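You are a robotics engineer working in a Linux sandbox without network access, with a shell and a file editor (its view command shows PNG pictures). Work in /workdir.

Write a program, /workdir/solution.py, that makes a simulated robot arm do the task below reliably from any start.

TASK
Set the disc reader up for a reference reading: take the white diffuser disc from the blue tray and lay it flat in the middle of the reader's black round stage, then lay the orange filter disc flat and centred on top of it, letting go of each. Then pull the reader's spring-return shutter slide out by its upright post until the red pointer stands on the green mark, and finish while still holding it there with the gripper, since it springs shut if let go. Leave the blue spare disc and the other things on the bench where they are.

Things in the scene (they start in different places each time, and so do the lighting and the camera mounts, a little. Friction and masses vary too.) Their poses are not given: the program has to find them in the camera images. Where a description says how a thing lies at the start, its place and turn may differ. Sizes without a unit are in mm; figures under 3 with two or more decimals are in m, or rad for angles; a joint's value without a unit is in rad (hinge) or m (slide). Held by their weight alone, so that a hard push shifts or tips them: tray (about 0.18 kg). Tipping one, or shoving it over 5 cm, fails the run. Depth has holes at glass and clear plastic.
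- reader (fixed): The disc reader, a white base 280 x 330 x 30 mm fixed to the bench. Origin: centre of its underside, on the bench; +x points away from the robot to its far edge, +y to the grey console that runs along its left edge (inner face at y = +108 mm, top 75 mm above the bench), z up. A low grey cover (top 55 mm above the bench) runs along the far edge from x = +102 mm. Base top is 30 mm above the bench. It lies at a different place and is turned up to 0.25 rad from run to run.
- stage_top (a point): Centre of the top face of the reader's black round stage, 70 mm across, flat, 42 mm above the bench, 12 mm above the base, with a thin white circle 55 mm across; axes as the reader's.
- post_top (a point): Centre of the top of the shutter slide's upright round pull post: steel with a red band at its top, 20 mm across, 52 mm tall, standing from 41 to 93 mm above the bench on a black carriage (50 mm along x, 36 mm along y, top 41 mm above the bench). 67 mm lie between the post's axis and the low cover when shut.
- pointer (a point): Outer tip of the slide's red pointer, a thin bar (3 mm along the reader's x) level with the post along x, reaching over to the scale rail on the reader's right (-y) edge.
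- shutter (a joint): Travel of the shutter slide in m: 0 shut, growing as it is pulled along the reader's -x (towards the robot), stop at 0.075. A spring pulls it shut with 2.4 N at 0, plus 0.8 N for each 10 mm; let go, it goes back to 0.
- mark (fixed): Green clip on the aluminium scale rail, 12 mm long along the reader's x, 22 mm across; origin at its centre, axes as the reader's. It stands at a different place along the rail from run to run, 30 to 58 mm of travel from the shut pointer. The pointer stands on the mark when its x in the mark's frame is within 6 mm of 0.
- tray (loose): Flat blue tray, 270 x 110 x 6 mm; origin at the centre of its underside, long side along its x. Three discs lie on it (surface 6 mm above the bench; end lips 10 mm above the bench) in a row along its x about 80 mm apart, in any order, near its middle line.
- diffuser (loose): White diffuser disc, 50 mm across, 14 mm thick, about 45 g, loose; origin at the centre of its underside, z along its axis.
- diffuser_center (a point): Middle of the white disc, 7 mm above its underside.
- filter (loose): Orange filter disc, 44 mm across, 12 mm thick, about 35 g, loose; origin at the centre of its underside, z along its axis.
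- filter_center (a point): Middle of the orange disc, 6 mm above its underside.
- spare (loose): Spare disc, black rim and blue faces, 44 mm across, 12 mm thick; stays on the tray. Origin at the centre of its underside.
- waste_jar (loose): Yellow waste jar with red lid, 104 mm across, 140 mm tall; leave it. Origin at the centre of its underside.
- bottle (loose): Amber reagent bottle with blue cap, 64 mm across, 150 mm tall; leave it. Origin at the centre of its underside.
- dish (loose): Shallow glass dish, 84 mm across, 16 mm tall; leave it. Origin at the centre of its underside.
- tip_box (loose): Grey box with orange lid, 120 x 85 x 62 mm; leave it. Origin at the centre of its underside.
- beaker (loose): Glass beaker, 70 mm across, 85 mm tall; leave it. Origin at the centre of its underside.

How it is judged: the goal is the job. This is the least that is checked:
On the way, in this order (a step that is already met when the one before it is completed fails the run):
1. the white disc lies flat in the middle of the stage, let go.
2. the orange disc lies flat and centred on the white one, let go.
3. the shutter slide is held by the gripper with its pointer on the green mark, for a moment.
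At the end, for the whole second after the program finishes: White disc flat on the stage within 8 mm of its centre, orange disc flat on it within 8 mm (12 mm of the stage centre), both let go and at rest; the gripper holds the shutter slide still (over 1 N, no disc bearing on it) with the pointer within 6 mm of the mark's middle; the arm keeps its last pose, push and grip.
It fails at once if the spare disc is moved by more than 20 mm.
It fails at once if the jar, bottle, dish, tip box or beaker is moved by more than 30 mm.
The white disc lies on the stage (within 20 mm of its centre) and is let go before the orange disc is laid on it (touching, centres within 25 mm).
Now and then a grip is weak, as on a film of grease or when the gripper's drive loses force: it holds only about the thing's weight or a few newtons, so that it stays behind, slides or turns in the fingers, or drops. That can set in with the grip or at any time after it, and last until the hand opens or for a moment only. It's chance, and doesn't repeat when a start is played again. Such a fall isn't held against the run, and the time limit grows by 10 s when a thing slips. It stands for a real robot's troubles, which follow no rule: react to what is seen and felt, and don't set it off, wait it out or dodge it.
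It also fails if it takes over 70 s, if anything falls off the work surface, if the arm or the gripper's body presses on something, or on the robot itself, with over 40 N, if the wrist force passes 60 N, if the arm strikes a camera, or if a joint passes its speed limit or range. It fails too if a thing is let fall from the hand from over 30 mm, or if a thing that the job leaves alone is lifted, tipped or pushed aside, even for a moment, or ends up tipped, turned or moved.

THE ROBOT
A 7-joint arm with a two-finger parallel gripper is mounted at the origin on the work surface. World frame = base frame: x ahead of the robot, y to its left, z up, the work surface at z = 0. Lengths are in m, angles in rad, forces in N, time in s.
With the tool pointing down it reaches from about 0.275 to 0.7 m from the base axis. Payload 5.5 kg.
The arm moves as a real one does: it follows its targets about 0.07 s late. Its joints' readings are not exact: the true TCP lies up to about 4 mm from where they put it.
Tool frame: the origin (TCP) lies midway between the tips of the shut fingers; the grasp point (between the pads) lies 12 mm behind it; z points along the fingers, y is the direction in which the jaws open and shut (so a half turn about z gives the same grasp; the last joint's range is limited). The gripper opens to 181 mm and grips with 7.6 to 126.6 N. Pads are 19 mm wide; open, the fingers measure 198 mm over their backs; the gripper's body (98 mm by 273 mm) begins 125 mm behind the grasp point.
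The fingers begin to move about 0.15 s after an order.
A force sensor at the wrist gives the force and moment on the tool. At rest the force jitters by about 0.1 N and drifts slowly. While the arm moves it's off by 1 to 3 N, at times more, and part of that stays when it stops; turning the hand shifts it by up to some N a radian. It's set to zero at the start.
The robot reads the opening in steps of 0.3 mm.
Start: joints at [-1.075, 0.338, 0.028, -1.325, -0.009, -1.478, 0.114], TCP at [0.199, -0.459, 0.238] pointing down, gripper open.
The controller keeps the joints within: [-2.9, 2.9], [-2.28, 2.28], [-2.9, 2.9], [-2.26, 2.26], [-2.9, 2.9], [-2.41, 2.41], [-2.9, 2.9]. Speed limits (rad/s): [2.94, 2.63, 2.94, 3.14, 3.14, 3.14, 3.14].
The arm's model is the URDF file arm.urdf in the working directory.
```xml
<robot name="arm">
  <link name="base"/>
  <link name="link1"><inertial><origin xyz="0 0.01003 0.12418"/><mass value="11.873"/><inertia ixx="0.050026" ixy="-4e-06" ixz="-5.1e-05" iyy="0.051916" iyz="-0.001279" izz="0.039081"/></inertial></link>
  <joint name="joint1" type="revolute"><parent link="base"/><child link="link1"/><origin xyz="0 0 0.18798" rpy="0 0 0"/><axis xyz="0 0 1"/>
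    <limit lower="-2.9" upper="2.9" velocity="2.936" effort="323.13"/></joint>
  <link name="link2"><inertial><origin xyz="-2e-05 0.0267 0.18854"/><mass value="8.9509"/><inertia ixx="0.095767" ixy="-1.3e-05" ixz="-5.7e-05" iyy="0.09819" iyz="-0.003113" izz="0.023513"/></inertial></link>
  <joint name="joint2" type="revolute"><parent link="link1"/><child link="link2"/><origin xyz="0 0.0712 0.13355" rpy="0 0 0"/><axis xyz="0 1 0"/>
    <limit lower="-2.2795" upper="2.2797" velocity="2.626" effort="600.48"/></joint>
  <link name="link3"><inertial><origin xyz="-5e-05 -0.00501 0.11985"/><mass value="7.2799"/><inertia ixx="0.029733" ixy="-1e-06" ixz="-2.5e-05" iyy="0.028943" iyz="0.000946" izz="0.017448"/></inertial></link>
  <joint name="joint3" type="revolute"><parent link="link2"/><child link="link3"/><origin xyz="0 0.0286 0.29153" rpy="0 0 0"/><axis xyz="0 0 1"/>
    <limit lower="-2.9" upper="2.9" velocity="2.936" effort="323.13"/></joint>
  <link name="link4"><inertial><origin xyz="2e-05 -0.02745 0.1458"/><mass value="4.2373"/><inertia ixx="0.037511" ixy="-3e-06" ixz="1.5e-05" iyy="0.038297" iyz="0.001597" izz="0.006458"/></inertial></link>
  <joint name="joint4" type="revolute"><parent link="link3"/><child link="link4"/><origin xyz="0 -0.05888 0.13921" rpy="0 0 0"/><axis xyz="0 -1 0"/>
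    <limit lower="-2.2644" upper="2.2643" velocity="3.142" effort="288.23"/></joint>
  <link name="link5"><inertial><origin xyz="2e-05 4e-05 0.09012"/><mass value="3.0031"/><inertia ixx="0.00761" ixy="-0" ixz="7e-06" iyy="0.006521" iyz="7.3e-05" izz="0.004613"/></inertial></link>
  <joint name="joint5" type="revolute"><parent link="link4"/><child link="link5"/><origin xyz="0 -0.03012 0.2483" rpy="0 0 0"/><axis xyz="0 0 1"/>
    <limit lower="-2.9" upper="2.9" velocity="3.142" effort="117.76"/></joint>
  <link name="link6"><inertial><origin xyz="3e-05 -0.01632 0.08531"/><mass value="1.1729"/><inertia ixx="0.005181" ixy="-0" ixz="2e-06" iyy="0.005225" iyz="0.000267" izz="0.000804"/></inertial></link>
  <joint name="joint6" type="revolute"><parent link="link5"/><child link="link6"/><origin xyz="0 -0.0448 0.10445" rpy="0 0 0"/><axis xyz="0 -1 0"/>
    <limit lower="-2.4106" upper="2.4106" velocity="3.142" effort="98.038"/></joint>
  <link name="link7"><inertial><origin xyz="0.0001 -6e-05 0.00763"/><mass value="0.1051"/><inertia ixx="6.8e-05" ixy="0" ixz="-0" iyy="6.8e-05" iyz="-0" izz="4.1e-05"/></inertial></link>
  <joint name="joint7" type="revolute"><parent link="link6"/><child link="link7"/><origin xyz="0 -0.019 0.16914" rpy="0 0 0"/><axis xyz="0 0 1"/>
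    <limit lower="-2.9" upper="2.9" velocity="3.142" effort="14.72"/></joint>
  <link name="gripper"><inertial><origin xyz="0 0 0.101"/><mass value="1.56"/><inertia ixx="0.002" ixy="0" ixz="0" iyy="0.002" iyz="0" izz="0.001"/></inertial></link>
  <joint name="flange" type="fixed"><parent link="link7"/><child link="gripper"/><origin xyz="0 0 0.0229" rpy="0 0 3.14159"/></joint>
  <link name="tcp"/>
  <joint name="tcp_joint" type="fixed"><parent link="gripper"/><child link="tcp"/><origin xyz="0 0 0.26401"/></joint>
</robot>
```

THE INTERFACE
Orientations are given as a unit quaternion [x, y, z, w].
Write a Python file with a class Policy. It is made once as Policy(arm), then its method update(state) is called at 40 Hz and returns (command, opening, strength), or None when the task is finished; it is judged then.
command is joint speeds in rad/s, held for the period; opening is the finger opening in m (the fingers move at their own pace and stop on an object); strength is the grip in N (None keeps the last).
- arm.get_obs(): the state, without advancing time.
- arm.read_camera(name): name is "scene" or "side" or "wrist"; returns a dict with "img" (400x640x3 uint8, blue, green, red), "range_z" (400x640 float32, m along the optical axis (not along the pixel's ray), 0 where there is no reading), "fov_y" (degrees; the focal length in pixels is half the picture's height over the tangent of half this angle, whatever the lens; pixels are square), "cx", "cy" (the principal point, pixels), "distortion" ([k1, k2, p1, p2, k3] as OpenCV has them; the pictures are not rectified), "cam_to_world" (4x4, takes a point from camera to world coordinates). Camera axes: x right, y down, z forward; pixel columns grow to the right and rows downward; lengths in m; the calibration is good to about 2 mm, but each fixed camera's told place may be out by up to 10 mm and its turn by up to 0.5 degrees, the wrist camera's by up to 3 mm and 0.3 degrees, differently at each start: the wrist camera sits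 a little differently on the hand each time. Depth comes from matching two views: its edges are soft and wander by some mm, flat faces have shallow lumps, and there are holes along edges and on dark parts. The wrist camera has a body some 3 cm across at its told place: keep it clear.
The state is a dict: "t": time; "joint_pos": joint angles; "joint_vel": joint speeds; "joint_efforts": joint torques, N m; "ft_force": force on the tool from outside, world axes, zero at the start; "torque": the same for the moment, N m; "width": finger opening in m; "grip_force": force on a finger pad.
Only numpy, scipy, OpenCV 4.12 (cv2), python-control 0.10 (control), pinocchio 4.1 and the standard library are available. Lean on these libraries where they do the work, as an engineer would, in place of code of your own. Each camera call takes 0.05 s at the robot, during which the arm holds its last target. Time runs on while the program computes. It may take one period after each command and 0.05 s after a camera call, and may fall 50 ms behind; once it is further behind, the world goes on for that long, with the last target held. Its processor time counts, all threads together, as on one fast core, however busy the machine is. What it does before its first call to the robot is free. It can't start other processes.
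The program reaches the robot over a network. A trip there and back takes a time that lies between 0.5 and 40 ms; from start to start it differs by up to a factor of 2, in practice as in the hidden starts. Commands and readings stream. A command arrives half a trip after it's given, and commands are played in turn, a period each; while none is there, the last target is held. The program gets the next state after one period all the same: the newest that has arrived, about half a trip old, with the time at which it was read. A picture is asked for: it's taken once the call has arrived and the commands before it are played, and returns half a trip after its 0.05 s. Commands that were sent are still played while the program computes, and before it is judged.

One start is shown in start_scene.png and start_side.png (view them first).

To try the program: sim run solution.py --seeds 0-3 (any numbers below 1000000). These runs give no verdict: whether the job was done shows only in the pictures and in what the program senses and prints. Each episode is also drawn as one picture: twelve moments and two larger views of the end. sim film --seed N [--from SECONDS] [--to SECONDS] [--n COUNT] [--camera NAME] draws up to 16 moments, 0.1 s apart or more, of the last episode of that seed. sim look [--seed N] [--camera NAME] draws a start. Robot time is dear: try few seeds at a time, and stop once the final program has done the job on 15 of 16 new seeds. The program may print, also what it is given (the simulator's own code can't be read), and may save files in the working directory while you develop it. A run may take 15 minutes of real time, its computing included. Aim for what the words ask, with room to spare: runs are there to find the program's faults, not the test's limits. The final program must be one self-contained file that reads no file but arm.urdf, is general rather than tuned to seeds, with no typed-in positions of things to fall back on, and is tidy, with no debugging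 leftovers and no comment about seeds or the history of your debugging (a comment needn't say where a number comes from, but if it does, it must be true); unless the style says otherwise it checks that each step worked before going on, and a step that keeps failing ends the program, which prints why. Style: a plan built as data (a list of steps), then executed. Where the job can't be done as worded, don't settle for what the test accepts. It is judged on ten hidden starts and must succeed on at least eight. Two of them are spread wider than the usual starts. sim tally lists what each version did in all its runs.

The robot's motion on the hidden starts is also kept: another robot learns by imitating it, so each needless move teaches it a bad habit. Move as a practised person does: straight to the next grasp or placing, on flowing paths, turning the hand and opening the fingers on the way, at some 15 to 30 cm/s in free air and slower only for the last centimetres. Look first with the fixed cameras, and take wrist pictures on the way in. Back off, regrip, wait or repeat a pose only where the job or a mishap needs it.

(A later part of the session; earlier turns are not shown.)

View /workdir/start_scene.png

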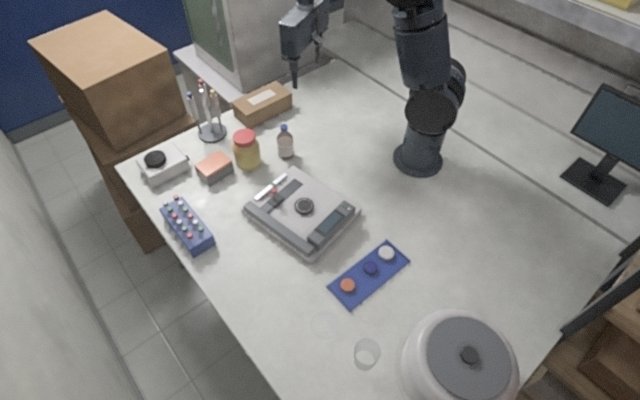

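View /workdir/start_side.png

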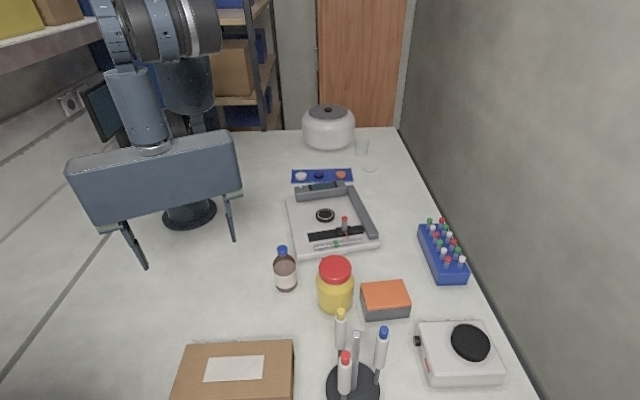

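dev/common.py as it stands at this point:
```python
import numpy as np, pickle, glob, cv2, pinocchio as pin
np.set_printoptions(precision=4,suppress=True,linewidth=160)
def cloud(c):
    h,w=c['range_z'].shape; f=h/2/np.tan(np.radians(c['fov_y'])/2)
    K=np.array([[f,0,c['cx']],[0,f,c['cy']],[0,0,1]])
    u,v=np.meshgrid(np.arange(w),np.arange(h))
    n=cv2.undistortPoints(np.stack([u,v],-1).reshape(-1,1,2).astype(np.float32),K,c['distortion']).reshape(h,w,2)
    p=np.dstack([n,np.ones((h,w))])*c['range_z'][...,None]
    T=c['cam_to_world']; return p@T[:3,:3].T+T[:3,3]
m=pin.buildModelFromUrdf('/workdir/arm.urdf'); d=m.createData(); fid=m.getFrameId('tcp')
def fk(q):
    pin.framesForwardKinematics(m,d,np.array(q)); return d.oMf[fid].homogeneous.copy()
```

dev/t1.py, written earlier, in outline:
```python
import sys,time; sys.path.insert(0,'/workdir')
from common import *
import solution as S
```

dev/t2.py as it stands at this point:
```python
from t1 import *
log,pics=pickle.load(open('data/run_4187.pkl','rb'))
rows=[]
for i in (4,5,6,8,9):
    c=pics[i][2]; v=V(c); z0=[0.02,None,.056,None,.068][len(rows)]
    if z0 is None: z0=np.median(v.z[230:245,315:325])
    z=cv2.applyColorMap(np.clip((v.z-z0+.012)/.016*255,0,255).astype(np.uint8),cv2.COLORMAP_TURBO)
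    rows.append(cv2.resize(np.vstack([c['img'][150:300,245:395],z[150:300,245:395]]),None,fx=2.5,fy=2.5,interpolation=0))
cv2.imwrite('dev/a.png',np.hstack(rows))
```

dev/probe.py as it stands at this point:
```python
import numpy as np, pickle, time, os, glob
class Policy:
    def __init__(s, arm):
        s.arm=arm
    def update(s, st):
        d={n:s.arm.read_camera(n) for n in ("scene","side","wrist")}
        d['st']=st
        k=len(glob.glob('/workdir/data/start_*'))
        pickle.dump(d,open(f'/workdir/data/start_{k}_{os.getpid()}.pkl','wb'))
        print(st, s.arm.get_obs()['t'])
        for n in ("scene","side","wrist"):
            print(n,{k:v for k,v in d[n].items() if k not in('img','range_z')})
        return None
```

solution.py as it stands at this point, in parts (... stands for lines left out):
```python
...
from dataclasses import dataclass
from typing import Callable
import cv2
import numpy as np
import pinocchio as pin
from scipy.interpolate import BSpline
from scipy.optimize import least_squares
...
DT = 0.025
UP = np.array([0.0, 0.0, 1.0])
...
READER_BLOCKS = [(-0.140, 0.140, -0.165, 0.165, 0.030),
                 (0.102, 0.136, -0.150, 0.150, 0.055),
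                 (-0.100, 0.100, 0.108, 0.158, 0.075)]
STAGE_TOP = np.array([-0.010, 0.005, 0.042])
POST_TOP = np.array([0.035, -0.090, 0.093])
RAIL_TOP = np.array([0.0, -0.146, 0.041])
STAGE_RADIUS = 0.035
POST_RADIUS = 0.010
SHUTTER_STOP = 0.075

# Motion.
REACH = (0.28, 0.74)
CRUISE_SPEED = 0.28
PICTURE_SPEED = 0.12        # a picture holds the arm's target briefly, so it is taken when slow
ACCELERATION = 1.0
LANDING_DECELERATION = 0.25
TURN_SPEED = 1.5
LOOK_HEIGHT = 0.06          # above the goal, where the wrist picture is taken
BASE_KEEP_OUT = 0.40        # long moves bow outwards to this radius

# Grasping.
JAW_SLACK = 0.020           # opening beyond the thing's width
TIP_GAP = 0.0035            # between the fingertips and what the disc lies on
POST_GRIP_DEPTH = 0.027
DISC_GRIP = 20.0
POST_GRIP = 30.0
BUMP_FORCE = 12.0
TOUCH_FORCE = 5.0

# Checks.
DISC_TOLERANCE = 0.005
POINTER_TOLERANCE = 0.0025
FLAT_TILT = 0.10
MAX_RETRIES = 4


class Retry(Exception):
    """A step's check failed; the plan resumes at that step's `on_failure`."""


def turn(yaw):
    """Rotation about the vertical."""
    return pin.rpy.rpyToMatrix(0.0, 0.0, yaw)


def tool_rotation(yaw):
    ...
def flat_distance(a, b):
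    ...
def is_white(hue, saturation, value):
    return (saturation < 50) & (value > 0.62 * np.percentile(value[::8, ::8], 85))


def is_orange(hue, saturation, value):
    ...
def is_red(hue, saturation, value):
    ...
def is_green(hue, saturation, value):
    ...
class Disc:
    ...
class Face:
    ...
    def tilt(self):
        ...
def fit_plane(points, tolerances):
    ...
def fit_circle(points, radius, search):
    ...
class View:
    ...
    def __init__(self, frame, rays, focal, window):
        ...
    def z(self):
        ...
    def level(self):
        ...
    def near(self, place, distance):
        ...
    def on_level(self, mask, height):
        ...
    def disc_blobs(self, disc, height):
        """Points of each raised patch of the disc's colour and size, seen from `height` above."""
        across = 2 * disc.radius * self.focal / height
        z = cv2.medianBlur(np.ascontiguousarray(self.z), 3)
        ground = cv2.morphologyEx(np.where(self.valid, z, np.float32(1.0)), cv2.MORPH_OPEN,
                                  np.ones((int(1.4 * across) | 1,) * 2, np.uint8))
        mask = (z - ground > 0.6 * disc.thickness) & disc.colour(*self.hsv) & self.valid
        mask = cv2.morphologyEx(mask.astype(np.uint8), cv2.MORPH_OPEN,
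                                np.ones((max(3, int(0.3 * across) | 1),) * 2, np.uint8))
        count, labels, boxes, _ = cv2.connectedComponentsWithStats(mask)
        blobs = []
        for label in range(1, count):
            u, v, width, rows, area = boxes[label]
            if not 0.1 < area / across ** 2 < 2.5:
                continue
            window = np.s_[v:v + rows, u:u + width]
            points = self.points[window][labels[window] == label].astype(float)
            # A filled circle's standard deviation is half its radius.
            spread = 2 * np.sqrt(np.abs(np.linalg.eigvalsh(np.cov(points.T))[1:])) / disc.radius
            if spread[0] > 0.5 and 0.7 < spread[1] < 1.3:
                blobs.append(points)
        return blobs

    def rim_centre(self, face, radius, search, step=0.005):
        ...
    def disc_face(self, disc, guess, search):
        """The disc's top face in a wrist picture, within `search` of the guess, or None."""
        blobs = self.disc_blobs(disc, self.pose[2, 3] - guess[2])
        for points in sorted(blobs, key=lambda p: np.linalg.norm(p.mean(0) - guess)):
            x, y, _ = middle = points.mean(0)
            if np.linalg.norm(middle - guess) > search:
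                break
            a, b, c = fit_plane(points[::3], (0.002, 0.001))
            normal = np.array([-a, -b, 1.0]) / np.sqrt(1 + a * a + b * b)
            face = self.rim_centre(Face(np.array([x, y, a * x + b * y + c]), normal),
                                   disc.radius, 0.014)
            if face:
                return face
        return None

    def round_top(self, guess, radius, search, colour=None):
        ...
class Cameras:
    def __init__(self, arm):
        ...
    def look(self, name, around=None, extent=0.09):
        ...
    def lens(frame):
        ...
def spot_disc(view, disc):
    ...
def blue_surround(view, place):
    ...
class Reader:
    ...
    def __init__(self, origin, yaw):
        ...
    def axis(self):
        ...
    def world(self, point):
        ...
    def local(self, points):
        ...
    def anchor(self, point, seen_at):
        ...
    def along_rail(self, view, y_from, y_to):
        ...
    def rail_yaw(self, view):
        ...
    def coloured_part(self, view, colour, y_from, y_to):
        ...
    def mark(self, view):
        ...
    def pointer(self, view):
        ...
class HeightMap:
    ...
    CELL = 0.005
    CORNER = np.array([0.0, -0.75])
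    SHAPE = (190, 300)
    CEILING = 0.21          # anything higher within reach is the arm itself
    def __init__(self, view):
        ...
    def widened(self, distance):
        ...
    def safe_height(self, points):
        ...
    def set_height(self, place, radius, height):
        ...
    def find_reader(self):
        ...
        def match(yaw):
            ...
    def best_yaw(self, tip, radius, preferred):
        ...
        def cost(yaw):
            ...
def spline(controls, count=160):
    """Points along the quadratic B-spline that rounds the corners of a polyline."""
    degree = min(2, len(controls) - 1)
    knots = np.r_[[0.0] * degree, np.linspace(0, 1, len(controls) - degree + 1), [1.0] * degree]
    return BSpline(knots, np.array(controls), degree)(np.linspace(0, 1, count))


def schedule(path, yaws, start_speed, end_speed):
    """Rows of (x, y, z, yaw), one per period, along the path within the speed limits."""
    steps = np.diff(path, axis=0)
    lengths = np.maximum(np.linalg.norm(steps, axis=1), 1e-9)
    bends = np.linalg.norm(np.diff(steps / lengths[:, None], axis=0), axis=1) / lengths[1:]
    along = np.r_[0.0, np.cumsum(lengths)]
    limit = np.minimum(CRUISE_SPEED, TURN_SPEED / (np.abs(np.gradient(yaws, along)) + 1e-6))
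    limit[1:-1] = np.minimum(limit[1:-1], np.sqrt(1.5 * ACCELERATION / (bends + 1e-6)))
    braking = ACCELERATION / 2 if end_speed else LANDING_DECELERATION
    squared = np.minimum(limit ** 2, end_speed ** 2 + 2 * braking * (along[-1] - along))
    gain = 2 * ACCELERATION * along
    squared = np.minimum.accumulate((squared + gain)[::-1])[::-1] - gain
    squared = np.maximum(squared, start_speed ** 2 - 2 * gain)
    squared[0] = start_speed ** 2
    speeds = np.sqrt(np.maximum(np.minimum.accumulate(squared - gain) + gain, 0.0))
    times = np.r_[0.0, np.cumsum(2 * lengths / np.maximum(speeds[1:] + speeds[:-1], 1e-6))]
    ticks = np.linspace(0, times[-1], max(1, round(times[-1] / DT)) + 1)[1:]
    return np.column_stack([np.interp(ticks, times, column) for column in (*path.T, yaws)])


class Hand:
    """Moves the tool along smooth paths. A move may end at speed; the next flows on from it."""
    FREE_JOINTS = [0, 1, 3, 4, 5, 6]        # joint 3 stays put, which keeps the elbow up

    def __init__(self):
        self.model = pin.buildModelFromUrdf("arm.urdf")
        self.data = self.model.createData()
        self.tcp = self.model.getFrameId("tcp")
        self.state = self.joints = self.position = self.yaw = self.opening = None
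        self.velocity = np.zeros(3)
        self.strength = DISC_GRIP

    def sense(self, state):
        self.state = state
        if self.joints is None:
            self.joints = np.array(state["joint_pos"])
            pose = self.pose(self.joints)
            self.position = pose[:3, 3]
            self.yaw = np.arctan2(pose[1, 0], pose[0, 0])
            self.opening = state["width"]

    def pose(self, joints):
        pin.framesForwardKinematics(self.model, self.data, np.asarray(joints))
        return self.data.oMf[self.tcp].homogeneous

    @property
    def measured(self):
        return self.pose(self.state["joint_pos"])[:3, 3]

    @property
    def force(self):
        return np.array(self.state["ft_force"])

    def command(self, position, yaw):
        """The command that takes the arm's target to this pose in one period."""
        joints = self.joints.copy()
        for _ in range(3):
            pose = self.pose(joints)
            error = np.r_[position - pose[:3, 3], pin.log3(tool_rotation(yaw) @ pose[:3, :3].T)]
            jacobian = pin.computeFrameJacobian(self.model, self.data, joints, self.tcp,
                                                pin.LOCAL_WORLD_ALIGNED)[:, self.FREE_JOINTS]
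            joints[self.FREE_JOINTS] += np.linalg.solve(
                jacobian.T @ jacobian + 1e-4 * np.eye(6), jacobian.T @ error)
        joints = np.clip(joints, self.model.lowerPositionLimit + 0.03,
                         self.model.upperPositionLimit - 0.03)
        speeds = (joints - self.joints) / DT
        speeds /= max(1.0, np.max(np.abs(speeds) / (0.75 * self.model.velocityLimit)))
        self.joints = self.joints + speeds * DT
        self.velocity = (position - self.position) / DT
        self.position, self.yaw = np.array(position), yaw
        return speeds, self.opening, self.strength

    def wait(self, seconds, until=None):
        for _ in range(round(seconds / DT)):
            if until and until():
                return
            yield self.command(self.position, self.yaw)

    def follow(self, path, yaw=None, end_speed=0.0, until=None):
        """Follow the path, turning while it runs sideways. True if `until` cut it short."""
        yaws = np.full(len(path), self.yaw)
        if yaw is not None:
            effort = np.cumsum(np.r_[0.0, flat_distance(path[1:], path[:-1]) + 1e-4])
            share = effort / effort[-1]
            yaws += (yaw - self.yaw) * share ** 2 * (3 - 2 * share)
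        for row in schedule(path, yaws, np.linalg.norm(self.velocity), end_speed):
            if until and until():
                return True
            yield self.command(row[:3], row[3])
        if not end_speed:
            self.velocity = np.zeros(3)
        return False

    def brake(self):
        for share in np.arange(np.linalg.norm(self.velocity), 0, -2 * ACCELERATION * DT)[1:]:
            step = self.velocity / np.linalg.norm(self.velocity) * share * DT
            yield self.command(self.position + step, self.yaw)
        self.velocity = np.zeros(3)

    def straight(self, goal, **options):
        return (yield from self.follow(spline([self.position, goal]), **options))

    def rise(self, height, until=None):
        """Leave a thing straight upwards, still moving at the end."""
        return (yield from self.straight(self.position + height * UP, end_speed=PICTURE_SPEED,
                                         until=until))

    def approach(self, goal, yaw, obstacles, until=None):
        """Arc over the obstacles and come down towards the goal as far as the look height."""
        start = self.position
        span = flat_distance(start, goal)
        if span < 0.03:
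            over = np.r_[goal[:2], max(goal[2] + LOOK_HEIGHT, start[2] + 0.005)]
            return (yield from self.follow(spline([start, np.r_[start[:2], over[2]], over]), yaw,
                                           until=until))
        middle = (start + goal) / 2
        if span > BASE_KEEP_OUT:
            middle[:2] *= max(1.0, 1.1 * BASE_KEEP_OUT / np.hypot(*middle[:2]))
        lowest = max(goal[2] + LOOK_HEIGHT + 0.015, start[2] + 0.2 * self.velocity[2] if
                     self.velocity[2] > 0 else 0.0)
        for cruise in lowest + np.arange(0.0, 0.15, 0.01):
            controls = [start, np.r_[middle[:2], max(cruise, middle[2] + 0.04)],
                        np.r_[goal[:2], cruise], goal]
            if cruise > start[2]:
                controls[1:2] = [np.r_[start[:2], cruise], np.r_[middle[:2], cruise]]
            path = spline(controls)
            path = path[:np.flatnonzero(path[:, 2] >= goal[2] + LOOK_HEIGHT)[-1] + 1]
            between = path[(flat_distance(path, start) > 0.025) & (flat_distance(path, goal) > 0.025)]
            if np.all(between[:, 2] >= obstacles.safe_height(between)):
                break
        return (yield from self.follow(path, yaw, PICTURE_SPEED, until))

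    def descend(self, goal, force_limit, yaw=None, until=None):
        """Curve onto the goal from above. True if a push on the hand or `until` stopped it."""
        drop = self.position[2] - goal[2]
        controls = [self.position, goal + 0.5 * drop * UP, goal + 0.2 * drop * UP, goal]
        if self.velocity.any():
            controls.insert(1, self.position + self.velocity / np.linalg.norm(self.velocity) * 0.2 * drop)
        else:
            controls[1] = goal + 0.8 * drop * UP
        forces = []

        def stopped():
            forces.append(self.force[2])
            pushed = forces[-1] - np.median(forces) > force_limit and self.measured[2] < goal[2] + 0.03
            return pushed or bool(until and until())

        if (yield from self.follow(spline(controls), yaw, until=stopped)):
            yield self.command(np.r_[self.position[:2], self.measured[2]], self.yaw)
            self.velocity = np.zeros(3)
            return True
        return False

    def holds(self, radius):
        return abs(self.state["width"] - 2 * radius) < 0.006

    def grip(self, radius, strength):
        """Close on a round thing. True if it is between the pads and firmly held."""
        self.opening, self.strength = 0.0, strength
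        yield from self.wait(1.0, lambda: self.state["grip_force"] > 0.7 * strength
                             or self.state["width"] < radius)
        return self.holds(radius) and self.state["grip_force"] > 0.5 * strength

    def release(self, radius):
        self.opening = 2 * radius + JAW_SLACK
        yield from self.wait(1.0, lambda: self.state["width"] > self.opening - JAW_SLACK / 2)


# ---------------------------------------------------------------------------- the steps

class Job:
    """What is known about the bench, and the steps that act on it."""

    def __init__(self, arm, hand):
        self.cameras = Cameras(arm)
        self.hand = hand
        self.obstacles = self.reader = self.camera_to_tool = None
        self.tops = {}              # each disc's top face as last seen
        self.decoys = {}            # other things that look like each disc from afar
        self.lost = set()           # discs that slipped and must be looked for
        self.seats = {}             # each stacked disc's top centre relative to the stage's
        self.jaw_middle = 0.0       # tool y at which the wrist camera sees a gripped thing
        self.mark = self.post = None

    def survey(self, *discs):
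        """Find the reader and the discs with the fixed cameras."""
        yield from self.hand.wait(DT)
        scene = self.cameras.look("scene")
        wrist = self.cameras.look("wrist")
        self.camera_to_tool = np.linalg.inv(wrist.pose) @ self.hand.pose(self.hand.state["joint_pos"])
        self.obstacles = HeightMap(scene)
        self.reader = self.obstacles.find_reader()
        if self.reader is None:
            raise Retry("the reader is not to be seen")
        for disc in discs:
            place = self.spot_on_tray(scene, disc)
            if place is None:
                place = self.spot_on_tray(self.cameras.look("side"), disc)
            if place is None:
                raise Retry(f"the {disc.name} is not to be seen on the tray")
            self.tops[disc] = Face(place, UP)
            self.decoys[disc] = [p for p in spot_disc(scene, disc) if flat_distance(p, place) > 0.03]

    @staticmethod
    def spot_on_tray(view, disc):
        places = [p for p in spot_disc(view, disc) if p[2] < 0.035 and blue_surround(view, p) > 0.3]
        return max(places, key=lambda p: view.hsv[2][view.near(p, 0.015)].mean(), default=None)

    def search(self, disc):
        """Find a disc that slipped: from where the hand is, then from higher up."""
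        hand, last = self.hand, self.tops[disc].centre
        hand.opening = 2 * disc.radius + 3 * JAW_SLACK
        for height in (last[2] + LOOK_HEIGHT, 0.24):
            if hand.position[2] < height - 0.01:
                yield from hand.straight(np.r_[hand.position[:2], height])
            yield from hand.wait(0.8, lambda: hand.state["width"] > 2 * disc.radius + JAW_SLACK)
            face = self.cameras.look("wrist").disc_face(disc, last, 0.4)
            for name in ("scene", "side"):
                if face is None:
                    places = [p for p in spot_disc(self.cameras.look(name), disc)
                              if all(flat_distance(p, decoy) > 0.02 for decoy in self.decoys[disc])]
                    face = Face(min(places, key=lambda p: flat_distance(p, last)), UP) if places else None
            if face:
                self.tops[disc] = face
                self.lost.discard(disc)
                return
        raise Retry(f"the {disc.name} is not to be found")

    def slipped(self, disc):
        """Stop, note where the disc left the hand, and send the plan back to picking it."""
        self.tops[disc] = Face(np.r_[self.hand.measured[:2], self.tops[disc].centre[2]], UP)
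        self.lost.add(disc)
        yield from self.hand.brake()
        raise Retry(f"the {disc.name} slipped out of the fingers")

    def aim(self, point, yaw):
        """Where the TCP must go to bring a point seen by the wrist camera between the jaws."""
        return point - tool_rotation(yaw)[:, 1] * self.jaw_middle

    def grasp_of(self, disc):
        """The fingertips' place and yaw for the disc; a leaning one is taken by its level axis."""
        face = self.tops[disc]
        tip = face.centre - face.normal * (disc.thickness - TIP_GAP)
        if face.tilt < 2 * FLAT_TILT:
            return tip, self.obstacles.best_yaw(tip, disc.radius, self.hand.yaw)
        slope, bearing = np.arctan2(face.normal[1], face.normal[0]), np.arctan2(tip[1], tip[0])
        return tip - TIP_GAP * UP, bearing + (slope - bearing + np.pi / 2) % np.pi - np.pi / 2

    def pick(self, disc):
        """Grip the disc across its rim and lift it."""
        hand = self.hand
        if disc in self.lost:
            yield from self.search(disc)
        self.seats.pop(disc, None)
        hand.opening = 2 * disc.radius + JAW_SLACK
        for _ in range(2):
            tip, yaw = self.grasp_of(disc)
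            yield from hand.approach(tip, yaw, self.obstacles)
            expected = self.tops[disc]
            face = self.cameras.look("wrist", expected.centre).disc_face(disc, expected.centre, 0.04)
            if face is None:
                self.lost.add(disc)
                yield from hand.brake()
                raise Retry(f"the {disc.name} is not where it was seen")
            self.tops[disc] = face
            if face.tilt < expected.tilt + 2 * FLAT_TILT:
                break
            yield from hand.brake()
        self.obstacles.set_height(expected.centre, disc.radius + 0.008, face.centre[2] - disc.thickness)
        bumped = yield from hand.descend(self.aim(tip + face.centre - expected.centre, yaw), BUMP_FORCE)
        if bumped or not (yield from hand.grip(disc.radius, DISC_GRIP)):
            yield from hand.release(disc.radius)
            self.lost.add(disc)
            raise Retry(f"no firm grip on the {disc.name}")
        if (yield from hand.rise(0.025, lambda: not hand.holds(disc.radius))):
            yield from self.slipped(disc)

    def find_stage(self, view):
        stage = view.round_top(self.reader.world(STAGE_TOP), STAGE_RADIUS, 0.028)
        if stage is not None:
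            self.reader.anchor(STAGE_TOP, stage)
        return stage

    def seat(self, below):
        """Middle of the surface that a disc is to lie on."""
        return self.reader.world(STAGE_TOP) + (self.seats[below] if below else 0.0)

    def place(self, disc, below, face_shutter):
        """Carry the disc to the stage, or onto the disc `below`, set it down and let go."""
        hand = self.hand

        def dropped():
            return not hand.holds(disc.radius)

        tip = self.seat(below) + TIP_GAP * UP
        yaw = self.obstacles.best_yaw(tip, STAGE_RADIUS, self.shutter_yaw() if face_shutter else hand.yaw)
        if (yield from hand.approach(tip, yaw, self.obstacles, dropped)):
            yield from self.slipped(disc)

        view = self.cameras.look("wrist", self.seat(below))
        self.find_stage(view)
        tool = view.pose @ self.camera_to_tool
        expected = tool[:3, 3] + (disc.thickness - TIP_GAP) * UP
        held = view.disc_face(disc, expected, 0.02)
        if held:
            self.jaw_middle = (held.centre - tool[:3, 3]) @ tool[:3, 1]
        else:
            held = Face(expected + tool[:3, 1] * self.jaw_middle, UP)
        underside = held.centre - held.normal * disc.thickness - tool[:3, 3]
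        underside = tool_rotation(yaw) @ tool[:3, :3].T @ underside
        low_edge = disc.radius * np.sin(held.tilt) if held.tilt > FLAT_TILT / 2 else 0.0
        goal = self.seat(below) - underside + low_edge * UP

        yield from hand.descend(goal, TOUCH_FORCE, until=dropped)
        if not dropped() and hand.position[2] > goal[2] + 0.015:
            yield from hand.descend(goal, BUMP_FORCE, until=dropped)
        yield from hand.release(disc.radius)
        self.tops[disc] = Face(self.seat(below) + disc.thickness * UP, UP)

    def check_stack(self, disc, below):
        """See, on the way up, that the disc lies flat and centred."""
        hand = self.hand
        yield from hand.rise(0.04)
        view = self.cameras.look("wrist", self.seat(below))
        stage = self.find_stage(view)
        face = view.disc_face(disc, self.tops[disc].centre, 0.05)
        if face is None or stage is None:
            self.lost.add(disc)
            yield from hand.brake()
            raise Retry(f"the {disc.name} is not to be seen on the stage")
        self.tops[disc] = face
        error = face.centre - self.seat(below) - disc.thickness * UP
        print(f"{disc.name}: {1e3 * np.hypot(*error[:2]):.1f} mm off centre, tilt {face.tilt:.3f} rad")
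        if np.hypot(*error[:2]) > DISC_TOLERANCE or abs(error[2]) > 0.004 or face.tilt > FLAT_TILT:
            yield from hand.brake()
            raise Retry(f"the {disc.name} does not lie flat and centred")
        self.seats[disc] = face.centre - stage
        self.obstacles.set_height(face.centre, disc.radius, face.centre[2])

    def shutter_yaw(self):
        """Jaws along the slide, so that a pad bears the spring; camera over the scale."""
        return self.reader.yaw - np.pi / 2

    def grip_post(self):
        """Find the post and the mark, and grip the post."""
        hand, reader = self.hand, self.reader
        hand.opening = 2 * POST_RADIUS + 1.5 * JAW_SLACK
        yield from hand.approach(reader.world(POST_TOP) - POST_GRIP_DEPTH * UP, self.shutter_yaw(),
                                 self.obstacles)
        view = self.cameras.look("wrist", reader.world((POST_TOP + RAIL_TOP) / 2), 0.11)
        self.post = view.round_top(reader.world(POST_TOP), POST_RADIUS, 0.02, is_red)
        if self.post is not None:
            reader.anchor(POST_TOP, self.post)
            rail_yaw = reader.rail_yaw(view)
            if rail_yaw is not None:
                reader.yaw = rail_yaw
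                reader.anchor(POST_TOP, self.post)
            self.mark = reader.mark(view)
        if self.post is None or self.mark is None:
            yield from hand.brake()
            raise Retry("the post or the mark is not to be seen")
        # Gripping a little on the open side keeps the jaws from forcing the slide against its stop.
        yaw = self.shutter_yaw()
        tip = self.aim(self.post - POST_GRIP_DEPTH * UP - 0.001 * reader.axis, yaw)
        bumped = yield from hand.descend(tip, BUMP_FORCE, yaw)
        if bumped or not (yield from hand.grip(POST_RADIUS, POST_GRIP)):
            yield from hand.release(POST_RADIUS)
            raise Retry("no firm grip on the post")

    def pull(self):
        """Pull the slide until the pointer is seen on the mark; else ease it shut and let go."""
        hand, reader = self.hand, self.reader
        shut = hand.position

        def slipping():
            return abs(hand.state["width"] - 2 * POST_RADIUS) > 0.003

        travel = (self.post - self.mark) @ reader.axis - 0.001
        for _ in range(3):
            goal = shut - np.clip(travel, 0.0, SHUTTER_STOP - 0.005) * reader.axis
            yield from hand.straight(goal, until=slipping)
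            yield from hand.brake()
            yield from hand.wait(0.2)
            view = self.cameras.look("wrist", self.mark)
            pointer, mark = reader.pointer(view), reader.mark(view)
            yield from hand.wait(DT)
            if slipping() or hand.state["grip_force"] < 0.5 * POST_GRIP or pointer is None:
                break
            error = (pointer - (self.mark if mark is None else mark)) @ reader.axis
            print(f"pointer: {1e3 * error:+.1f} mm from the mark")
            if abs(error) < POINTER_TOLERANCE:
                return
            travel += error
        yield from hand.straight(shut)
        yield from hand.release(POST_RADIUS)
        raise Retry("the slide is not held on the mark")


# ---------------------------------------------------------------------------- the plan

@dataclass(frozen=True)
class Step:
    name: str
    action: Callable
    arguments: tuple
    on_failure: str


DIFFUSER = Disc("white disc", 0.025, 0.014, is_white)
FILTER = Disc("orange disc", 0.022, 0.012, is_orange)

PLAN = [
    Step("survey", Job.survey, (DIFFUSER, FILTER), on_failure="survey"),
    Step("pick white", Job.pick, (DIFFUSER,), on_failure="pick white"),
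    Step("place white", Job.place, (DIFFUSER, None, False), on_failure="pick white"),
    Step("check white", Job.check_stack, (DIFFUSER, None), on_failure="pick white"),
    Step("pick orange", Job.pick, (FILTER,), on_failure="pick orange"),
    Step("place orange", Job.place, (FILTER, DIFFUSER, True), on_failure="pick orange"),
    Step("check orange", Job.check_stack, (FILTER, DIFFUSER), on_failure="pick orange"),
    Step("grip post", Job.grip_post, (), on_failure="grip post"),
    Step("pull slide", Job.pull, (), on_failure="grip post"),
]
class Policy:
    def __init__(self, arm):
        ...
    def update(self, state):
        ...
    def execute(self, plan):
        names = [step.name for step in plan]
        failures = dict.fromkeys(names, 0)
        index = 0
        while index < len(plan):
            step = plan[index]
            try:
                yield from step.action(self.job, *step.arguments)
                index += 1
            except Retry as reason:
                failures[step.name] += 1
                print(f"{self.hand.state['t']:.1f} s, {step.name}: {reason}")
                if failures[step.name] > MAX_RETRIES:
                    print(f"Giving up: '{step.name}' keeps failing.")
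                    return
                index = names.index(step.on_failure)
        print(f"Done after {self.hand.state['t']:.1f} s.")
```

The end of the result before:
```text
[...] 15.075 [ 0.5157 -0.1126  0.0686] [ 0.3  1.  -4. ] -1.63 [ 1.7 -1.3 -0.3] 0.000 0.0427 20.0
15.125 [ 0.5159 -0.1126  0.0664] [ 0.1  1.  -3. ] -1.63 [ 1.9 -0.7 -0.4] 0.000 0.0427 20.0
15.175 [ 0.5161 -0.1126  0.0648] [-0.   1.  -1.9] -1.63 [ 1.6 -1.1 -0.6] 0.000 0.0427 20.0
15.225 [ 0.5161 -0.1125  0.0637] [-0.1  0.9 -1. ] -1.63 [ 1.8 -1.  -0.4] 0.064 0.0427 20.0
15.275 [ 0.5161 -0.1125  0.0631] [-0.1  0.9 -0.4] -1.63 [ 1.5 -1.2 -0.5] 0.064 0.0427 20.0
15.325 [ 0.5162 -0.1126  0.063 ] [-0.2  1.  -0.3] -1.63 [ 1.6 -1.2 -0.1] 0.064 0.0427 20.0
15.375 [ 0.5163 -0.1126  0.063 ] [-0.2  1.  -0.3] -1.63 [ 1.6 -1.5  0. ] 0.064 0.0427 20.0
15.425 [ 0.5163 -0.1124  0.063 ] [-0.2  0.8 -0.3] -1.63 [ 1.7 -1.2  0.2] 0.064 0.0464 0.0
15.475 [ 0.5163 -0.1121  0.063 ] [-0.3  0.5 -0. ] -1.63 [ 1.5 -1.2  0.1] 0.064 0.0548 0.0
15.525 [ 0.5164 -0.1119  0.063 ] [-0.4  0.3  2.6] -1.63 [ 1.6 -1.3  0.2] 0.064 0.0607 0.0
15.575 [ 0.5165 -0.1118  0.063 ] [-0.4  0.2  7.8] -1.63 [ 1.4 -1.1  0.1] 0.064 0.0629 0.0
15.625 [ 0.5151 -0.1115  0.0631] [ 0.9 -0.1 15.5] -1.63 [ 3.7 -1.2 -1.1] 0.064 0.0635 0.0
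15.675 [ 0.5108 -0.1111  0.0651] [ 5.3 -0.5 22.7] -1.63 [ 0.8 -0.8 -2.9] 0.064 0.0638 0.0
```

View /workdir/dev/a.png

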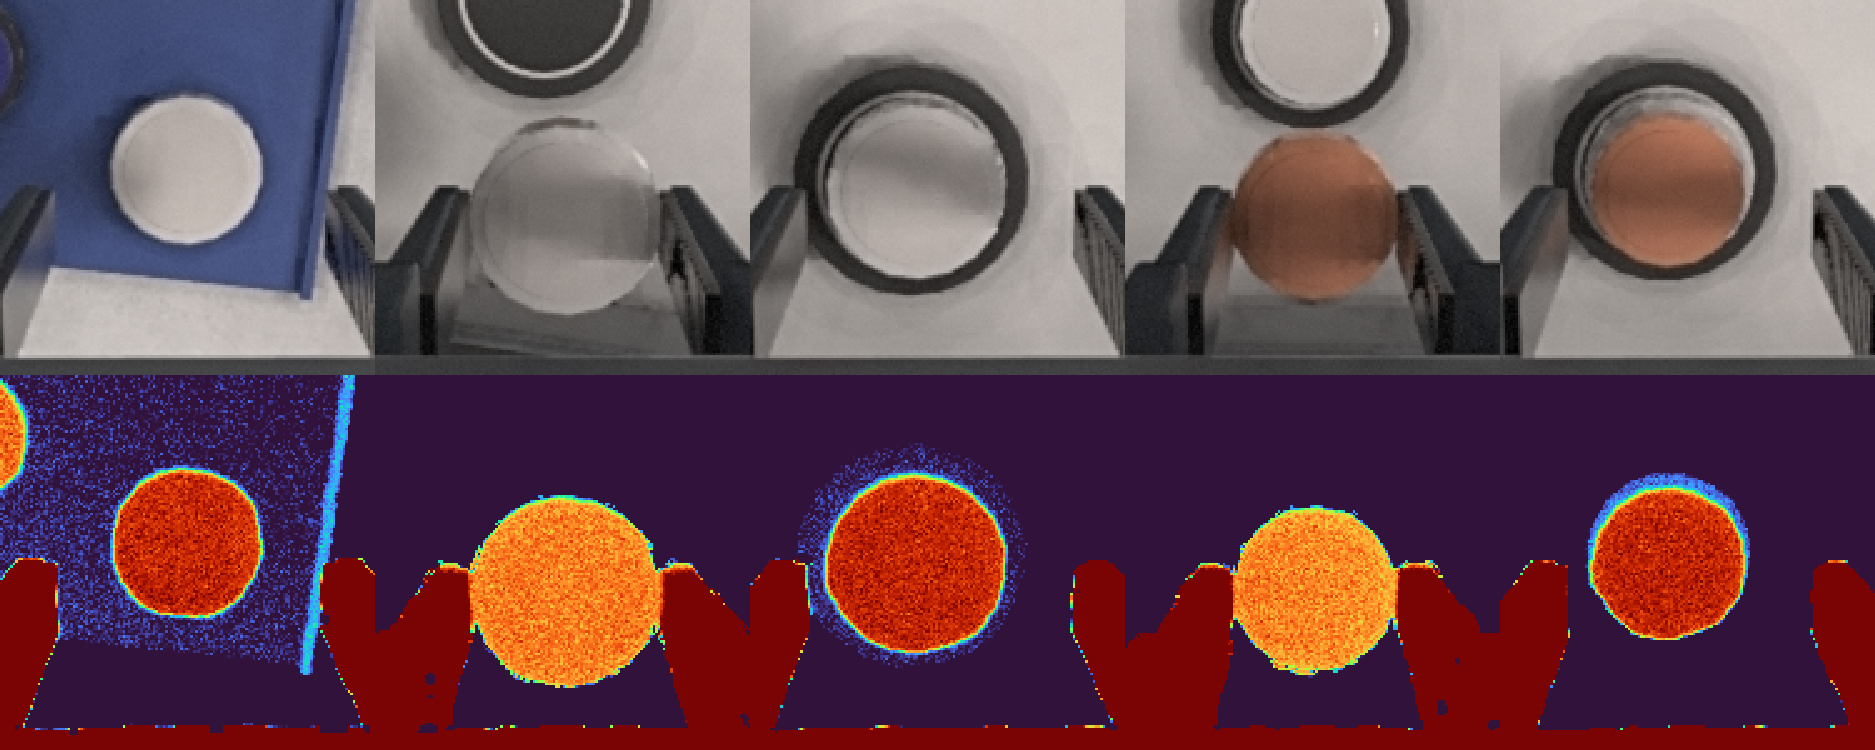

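```bash
cd /workdir; cat > dev/t3.py <<'E'
from common import *
log,pics=pickle.load(open(glob.glob('data/p2_*')[0],'rb'))
t=np.array([l[0]['t'] for l in log]); q=np.array([l[0]['joint_pos'] for l in log]); c=np.array([l[1] for l in log]); v=np.array([l[0]['joint_vel'] for l in log])
from scipy.signal import savgol_filter as sg
for a,b in((0,110),(len(t)-62,len(t))):
  for i in range(a,b,4): print('%.2f'%t[i],((c[i]-q[i])*1e3).round(1),np.gradient(c,axis=0)[i]*40)
ok=np.ones(len(t),bool)
for i in np.flatnonzero(np.diff(t)>.04): ok[max(0,i-5):i+12]=False
cv=sg(c,7,3,deriv=1,axis=0)*40; ca=sg(c,7,3,deriv=2,axis=0)*1600
for j in range(7):
    A=np.c_[cv[:,j],ca[:,j],np.tanh(cv[:,j]/.01)][ok]; y=(c-q)[ok,j]; s=np.linalg.lstsq(A,y,rcond=None)[0]; print(j,s,(A@s-y).std())
E
python dev/t3.py
```

```text
0.00 [ 0.2 -1.1  0.  -1.5 -0.1  1.4  0.2] [ 0.0026 -0.0016  0.     -0.0021  0.      0.0006  0.0038]
0.16 [ 1.3 -1.8  0.  -2.4 -0.1  1.6  1.9] [ 0.0266 -0.016   0.     -0.0216  0.0004  0.0057  0.0379]
0.26 [ 6.3 -4.6  0.1 -6.5 -0.   2.7  9. ] [ 0.0789 -0.0466  0.     -0.0629  0.0012  0.0163  0.1123]
0.36 [ 14.6  -8.3   0.  -13.6   0.2   4.4  17.3] [ 0.1518 -0.0866  0.     -0.1161  0.0023  0.0295  0.2153]
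0.46 [ 23.2 -12.3   0.1 -18.    0.5   4.8  28.5] [ 0.2402 -0.1292  0.     -0.1713  0.0034  0.0421  0.3388]
0.56 [ 32.2 -16.2   0.1 -22.1   0.8   5.6  41.7] [ 0.3399 -0.1674  0.     -0.2183  0.0045  0.051   0.476 ]
0.66 [ 42.7 -19.3   0.1 -26.2   1.3   6.2  56.6] [ 0.4469 -0.1945  0.     -0.2482  0.0052  0.0538  0.6204]
0.76 [ 54.4 -21.2   0.1 -28.3   1.9   6.2  72. ] [ 0.5566 -0.2049  0.     -0.2545  0.0056  0.0497  0.7653]
0.86 [ 66.3 -21.    0.1 -27.5   2.4   5.5  87.1] [ 0.6625 -0.1946  0.     -0.2336  0.0053  0.039   0.9027]
0.96 [ 77.2 -18.3   0.  -23.8   2.9   4.1 101. ] [ 0.7568 -0.1618  0.     -0.1851  0.0044  0.0234  1.0234]
1.06 [ 86.3 -12.9   0.1 -17.2   3.2   2.3 112.8] [ 0.8302 -0.1077  0.     -0.1123  0.003   0.0047  1.1169]
1.16 [ 92.6  -5.4   0.1  -8.2   3.5   0.3 121.2] [ 0.874  -0.0368  0.     -0.0212  0.001  -0.0156  1.1739]
1.26 [ 95.3   3.5   0.1   2.4   3.5  -2.4 125.5] [ 0.8827  0.0433  0.      0.0798 -0.0012 -0.0366  1.188 ]
1.36 [ 94.   13.4   0.1  15.9   3.2  -7.1 125.1] [ 0.8555  0.123   0.      0.181  -0.0034 -0.0581  1.1585]
1.46 [ 88.8  26.8   0.1  34.1   2.8 -12.9 120.3] [ 0.797   0.1929  0.      0.2724 -0.0053 -0.0795  1.0899]
1.56 [ 80.8  35.8   0.1  43.4   2.2 -15.  111.7] [ 0.7154  0.2458  0.      0.3453 -0.0067 -0.0996  0.9907]
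1.66 [ 70.7  40.    0.   49.6   1.5 -17.1 100.3] [ 0.6201  0.2769  0.      0.3926 -0.0074 -0.1158  0.8711]
1.76 [ 59.7  41.3   0.   53.2   0.7 -18.6  87.2] [ 0.5194  0.2849  0.      0.4102 -0.0076 -0.1254  0.7404]
1.86 [ 48.6  40.3   0.   53.5  -0.  -19.2  73.1] [ 0.4192  0.2709  0.      0.3968 -0.0071 -0.126   0.6062]
1.96 [ 37.8  37.1   0.   50.4  -0.7 -18.9  58.9] [ 0.3239  0.238   0.      0.3544 -0.0062 -0.1165  0.4743]
2.06 [ 27.8  32.2   0.   44.4  -1.2 -17.5  45.2] [ 0.2361  0.1912  0.      0.2888 -0.005  -0.0976  0.3493]
2.16 [ 18.9  26.2  -0.   36.4  -1.7 -15.2  32.4] [ 0.1579  0.1371  0.      0.2092 -0.0035 -0.0722  0.2354]
2.26 [ 11.1  19.7  -0.   27.1  -2.  -11.9  20.9] [ 0.0916  0.0831  0.      0.1278 -0.0021 -0.0447  0.1372]
2.36 [ 5.4 12.3  0.  15.6 -2.1 -7.  11.2] [ 0.0403  0.0374  0.      0.0577 -0.001  -0.0203  0.0605]
2.46 [ 1.7  5.7 -0.   6.5 -2.  -3.5  4.2] [ 0.0082  0.0077  0.      0.0119 -0.0002 -0.0042  0.0124]
2.56 [ 0.3  2.2  0.   2.2 -0.7 -1.5  0.6] [0. 0. 0. 0. 0. 0. 0.]
2.66 [ 0.3  1.8  0.   1.2 -0.4 -0.8  0.1] [0. 0. 0. 0. 0. 0. 0.]
2.76 [ 0.3  1.8 -0.   0.7 -0.2 -0.5  0. ] [0. 0. 0. 0. 0. 0. 0.]
9.07 [ 0.6  0.9  0.  -0.1  0.5 -0.3  0.1] [-0. -0.  0.  0. -0. -0.  0.]
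9.23 [ 0.6  1.   0.  -0.5  0.3  0.1  0.1] [-0.      0.0039  0.     -0.0074 -0.0002  0.0114  0.0001]
9.33 [ 0.6  2.   0.  -2.5  0.2  3.   0.1] [-0.      0.0175  0.     -0.0326 -0.0008  0.05    0.0007]
9.43 [ 0.6  3.6  0.  -7.3  0.1 10.5  0.2] [-0.      0.0357  0.     -0.0646 -0.0015  0.1002  0.0013]
9.53 [  0.1   5.5   0.  -15.3  -0.1  17.3   0.4] [-0.      0.0543  0.     -0.0936 -0.0024  0.1478  0.002 ]
9.63 [ -0.2   7.3  -0.  -19.   -0.4  19.6   0.6] [-0.      0.0697  0.     -0.1129 -0.0031  0.1826  0.0026]
9.73 [ -0.2   8.5  -0.  -16.6  -0.8  21.6   0.9] [-0.      0.079   0.     -0.1191 -0.0036  0.1981  0.003 ]
9.83 [ -0.3   8.7   0.  -14.6  -1.1  21.5   1.2] [ 0.      0.0799  0.     -0.112  -0.0036  0.1919  0.0031]
9.93 [ -0.2   7.9   0.  -12.4  -1.5  19.4   1.5] [ 0.      0.0715  0.     -0.0938 -0.0033  0.1652  0.0028]
10.03 [-0.2  6.4 -0.  -9.6 -1.8 15.6  1.7] [ 0.      0.0547  0.     -0.0681 -0.0026  0.1228  0.0022]
10.13 [-0.3  4.3  0.  -6.4 -2.  10.6  1.9] [ 0.      0.0332  0.     -0.0399 -0.0016  0.073   0.0013]
10.23 [-0.2  2.1  0.  -3.4 -2.1  5.4  2. ] [ 0.      0.0126  0.     -0.0149 -0.0006  0.0276  0.0005]
10.33 [-0.2  0.5 -0.  -1.2 -2.1  1.5  1.1] [ 0.      0.0008  0.     -0.0009 -0.      0.0017  0.    ]
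10.43 [-0.2  0.2 -0.  -0.7 -2.1  0.   0.7] [ 0. -0.  0.  0.  0. -0.  0.]
10.53 [-0.2  0.2 -0.  -0.6 -2.1 -0.1  0.5] [ 0.  0.  0. -0.  0.  0.  0.]
10.63 [-0.2  0.2  0.  -0.6 -1.  -0.1  0.3] [ 0. -0.  0. -0.  0.  0.  0.]
0 [ 0.1049 -0.0039  0.002 ] 0.001255672816576073
1 [ 0.1285 -0.005   0.0012] 0.0027395144774213787
2 [-2.4234e+06  2.6877e+09 -2.4234e+08] 3.1494619888501295e-05
3 [ 0.1184 -0.0069  0.0034] 0.002966888587360566
4 [-1.406  -0.1094  0.016 ] 0.0014146987478192087
5 [ 0.1066 -0.0067  0.003 ] 0.0020069887926088626
6 [ 0.1036 -0.0067  0.0018] 0.0013536232639428064
```

```bash
cd /workdir; python - <<'E'
s=open('solution.py').read()
def rep(a,b):
    global s
    assert s.count(a)==1,(s.count(a),a)
    s=s.replace(a,b)
def between(a,b,new):
    global s
    i=s.index(a); j=s.index(b,i); s=s[:i]+new+s[j:]
rep('''LANDING_DECELERATION = 0.25
''','''GENTLE_ACCELERATION = 0.3   # close to things, where the joints' friction must not bend the path
''')
rep('''DISC_GRIP = 20.0
POST_GRIP = 30.0
''','''GRIP_FORCE = 12.0           # light, so that the pads slide before the stiff arm can press hard
''')
rep("FLAT_TILT = 0.10","FLAT_TILT = 0.12")
rep('''def turn(yaw):''','''class Abort(Exception):
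    """Something went wrong that no step can put right."""


def turn(yaw):''')
rep("value > 0.62 *","value > 0.45 *")
rep('''        mask = (z - ground > 0.6 * disc.thickness) & disc.colour(*self.hsv) & self.valid
''','''        slope = cv2.morphologyEx(z, cv2.MORPH_GRADIENT, np.ones((3, 3), np.uint8))
        mask = (z - ground > 0.6 * disc.thickness) & (slope < 0.002 + 4 * height / self.focal)
        mask &= disc.colour(*self.hsv) & self.valid
''')
rep('''            a, b, c = fit_plane(points[::3], (0.002, 0.001))
''','''            inner = points[np.argsort(flat_distance(points, middle))[:len(points) * 2 // 3]]
            a, b, c = fit_plane(inner, (0.002,))
''')
between("def schedule(","    steps = np.diff","""def schedule(path, yaws, start_speed, end_speed, acceleration):
    \"\"\"Rows of (x, y, z, yaw), one per period, along the path within the speed limits.\"\"\"
""")
rep("else LANDING_DECELERATION","else GENTLE_ACCELERATION")
rep('''    gain = 2 * ACCELERATION * along
''','''    gain = 2 * acceleration * along
''')
rep('''        self.strength = DISC_GRIP
''','')
rep("self.opening, self.strength\n\n","self.opening, GRIP_FORCE\n\n")
rep("def follow(self, path, yaw=None, end_speed=0.0, until=None):","def follow(self, path, yaw=None, end_speed=0.0, until=None, acceleration=ACCELERATION):")
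rep("np.linalg.norm(self.velocity), end_speed):","np.linalg.norm(self.velocity), end_speed, acceleration):")
between("    def straight(","    def descend(",'''    def straight(self, goal, end_speed=0.0, until=None):
        return (yield from self.follow(spline([self.position, goal]), None, end_speed, until,
                                       1.5 * GENTLE_ACCELERATION))

    def rise(self, height, until=None):
        """Leave a thing straight upwards, still moving at the end."""
        return (yield from self.straight(self.position + height * UP, PICTURE_SPEED, until))

    def approach(self, goal, yaw, obstacles, look_height=LOOK_HEIGHT, steep=False, until=None):
        """Arc over the obstacles and come down towards the goal as far as the look height.

        The gripper's body hides what lies behind the fingers, so a goal that is approached
        with the camera trailing needs a `steep` way in.
        """
        start, look = self.position, goal[2] + look_height
        span = flat_distance(start, goal)
        if span < 0.04:
            over = np.r_[goal[:2], max(look, start[2] + 0.005)]
            path = spline([start, np.r_[start[:2], over[2] - 0.002], over])
            return (yield from self.follow(path, yaw, until=until))
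        middle = (start + goal) / 2
        if span > BASE_KEEP_OUT:
            middle[:2] *= max(1.0, 1.1 * BASE_KEEP_OUT / np.hypot(*middle[:2]))
        lowest = look + (0.035 if steep else 0.015)
        if self.velocity[2] > 0:
            lowest = max(lowest, start[2] + 0.02)
        for cruise in lowest + np.arange(0.0, 0.15, 0.008):
            over = np.r_[goal[:2], cruise]
            if cruise > start[2]:
                controls = [start, np.r_[start[:2], cruise], np.r_[middle[:2], cruise]]
            else:
                controls = [start, np.r_[middle[:2], (start[2] + cruise) / 2]]
            if steep and span > 0.3:
                controls.append(over + (controls[-1] - over) * 0.11 / flat_distance(middle, goal))
            path = spline(controls + [over, goal])
            path = path[:np.flatnonzero(path[:, 2] >= look)[-1] + 1]
            between = path[(flat_distance(path, start) > 0.025) & (flat_distance(path, goal) > 0.025)]
            if np.all(between[:, 2] >= obstacles.safe_height(between)):
                break
        return (yield from self.follow(path, yaw, PICTURE_SPEED, until))

''')
between("    def grip(self","# -----",'''    def grip(self, radius):
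        """Close on a round thing, a second time if the grip feels weak. True if it is firm."""
        for _ in range(2):
            self.opening = 0.0
            yield from self.wait(1.0, lambda: self.state["grip_force"] > 0.2 or self.state["width"] < radius)
            yield from self.wait(0.2, self.firm)
            held = self.holds(radius)
            if held and self.firm():
                return True
            yield from self.release(radius, JAW_SLACK)
            if not held:
                break
        return False

    def firm(self):
        return self.state["grip_force"] > 0.6 * GRIP_FORCE

    def release(self, radius, slack=1.6 * JAW_SLACK):
        self.opening = 2 * radius + slack
        yield from self.wait(1.0, lambda: self.state["width"] > 2 * radius + slack / 2)


''')
rep("hand.opening = 2 * disc.radius + 3 * JAW_SLACK","hand.opening = 2 * disc.radius + JAW_SLACK")
rep('''            yield from hand.wait(0.8, lambda: hand.state["width"] > 2 * disc.radius + JAW_SLACK)
''','''            yield from hand.wait(0.8, lambda: hand.state["width"] > hand.opening - 0.005)
''')
rep("hand.approach(tip, yaw, self.obstacles)\n","hand.approach(tip, yaw, self.obstacles, steep=True)\n")
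rep('''hand.grip(disc.radius, DISC_GRIP)):
            yield from hand.release(disc.radius)
''','''hand.grip(disc.radius)):
''')
rep("def place(self, disc, below, face_shutter):","def place(self, disc, below):")
rep("self.shutter_yaw() if face_shutter else hand.yaw)","self.shutter_yaw())")
rep("self.obstacles, dropped)","self.obstacles, until=dropped)")
rep("(DIFFUSER, None, False)","(DIFFUSER, None)")
rep("(FILTER, DIFFUSER, True)","(FILTER, DIFFUSER)")
rep('''        self.tops[disc] = face
        error = face.centre''','''        self.tops[disc] = face
        lower = below and view.rim_centre(Face(self.seat(below), UP), below.radius, 0.014)
        if lower and flat_distance(lower.centre, stage) > 0.008:
            raise Abort(f"the {below.name} has been knocked out of place under the {disc.name}")
        error = face.centre''')
rep('''self.shutter_yaw(),
                                 self.obstacles)''','''self.shutter_yaw(),
                                 self.obstacles, look_height=POST_GRIP_DEPTH + 0.02)''')
rep('''hand.grip(POST_RADIUS, POST_GRIP)):
            yield from hand.release(POST_RADIUS)
''','''hand.grip(POST_RADIUS)):
''')
rep('''hand.state["grip_force"] < 0.5 * POST_GRIP or''','''not hand.firm() or''')
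rep('''        yield from hand.straight(shut)
''','''        if hand.state["width"] > POST_RADIUS:
            yield from hand.straight(shut)
''')
rep('''                index = names.index(step.on_failure)
''','''                index = names.index(step.on_failure)
            except Abort as reason:
                print(f"Giving up at '{step.name}': {reason}.")
                yield from self.hand.brake()
                return
''')
open('solution.py','w').write(s)
E
cat > dev/t4.py <<'E'
from t1 import *
ls=S.least_squares
def spy(f,x0,**k):
    r=ls(f,x0,**k); print('      fit r %.4f of %.3f n=%d'%(r.x[2],x0[2],len(r.fun))); return r
S.least_squares=spy
log,pics=pickle.load(open('data/run_4187.pkl','rb'))
for n,t,c in pics[2:10]:
    v=V(c); print(t)
    X=np.linalg.inv(pics[1][2]['cam_to_world'])@fk(log[0][0]['joint_pos']); tip=(c['cam_to_world']@X)[:3,3]
    for dsc in (S.DIFFUSER,S.FILTER):
        for g,r in ((tip+[0,0,.01],.02),(np.r_[tip[:2],.04],.2)):
            f=v.disc_face(dsc,g,r)
            if f: print('  ',dsc.name,f.centre,round(f.tilt,3))
    st=v.round_top(np.array([.515,-.112,.042]),.035,.028); print('   stage',st)
print(v.rim_centre(S.Face(st+[0,0,.014],S.UP),.025,.014))
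for f in sorted(glob.glob('data/start_*')):
    v=V(pickle.load(open(f,'rb'))['scene'],1); print([(S.Job.spot_on_tray(v,d_),len(S.spot_disc(v,d_))) for d_ in(S.DIFFUSER,S.FILTER)])
E
python dev/t4.py
```

```text
3.5
      fit r 0.0243 of 0.025 n=146
   white disc [0.3733 0.3752 0.0229] 0.013
      fit r 0.0215 of 0.022 n=111
   orange disc [0.5268 0.3563 0.0215] 0.009
   stage None
3.9333
      fit r 0.0244 of 0.025 n=104
   white disc [0.3732 0.3754 0.0227] 0.006
      fit r 0.0214 of 0.022 n=106
   orange disc [0.5268 0.3568 0.0213] 0.009
   stage None
4.4667
      fit r 0.0242 of 0.025 n=118
   white disc [0.3728 0.3757 0.0225] 0.009
      fit r 0.0213 of 0.022 n=115
   orange disc [0.5267 0.3569 0.0211] 0.012
   stage None
7.725
      fit r 0.0242 of 0.025 n=159
   white disc [ 0.5048 -0.0591  0.1201] 0.005
      fit r 0.0242 of 0.025 n=159
   white disc [ 0.5048 -0.0591  0.1201] 0.004
      fit r 0.0341 of 0.035 n=175
   stage [ 0.5152 -0.112   0.0444]
9.1833
      fit r 0.0246 of 0.025 n=144
   white disc [ 0.5137 -0.1137  0.0585] 0.007
      fit r 0.0344 of 0.035 n=123
   stage [ 0.515  -0.1124  0.044 ]
11.0917
      fit r 0.0214 of 0.022 n=103
   orange disc [0.5272 0.3556 0.0205] 0.011
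   stage None
14.3583
      fit r 0.0242 of 0.025 n=119
   white disc [ 0.5146 -0.1128  0.0584] 0.003
      fit r 0.0212 of 0.022 n=131
   orange disc [ 0.5167 -0.0723  0.1416] 0.015
      fit r 0.0212 of 0.022 n=131
   orange disc [ 0.5167 -0.0723  0.1416] 0.015
      fit r 0.0340 of 0.035 n=156
   stage [ 0.5153 -0.1116  0.044 ]
15.8
      fit r 0.0257 of 0.025 n=68
   white disc [ 0.6533 -0.0968  0.058 ] 0.012
      fit r 0.0211 of 0.022 n=123
   orange disc [ 0.5139 -0.1136  0.0706] 0.009
      fit r 0.0344 of 0.035 n=109
   stage [ 0.5151 -0.1121  0.044 ]
      fit r 0.0248 of 0.025 n=111
Face(centre=array([ 0.5141, -0.1129,  0.058 ]), normal=array([0., 0., 1.]))
[(array([0.4672, 0.2688, 0.02  ]), 3), (array([0.3318, 0.3282, 0.0184]), 3)]
[(array([0.3889, 0.3617, 0.0205]), 2), (array([0.5524, 0.3847, 0.0189]), 2)]
[(array([0.4767, 0.261 , 0.0204]), 3), (array([0.5552, 0.2142, 0.0188]), 2)]
[(array([0.4407, 0.3544, 0.0202]), 2), (array([0.5319, 0.3424, 0.0201]), 2)]
[(array([0.6096, 0.305 , 0.022 ]), 4), (array([0.464 , 0.3564, 0.0204]), 3)]
[(array([0.4141, 0.304 , 0.0186]), 2), (array([0.4944, 0.2701, 0.0167]), 1)]
[(array([0.3802, 0.3768, 0.0193]), 4), (array([0.5352, 0.3561, 0.0196]), 3)]
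[(array([0.4668, 0.2742, 0.0203]), 3), (array([0.5593, 0.2548, 0.0187]), 2)]
```

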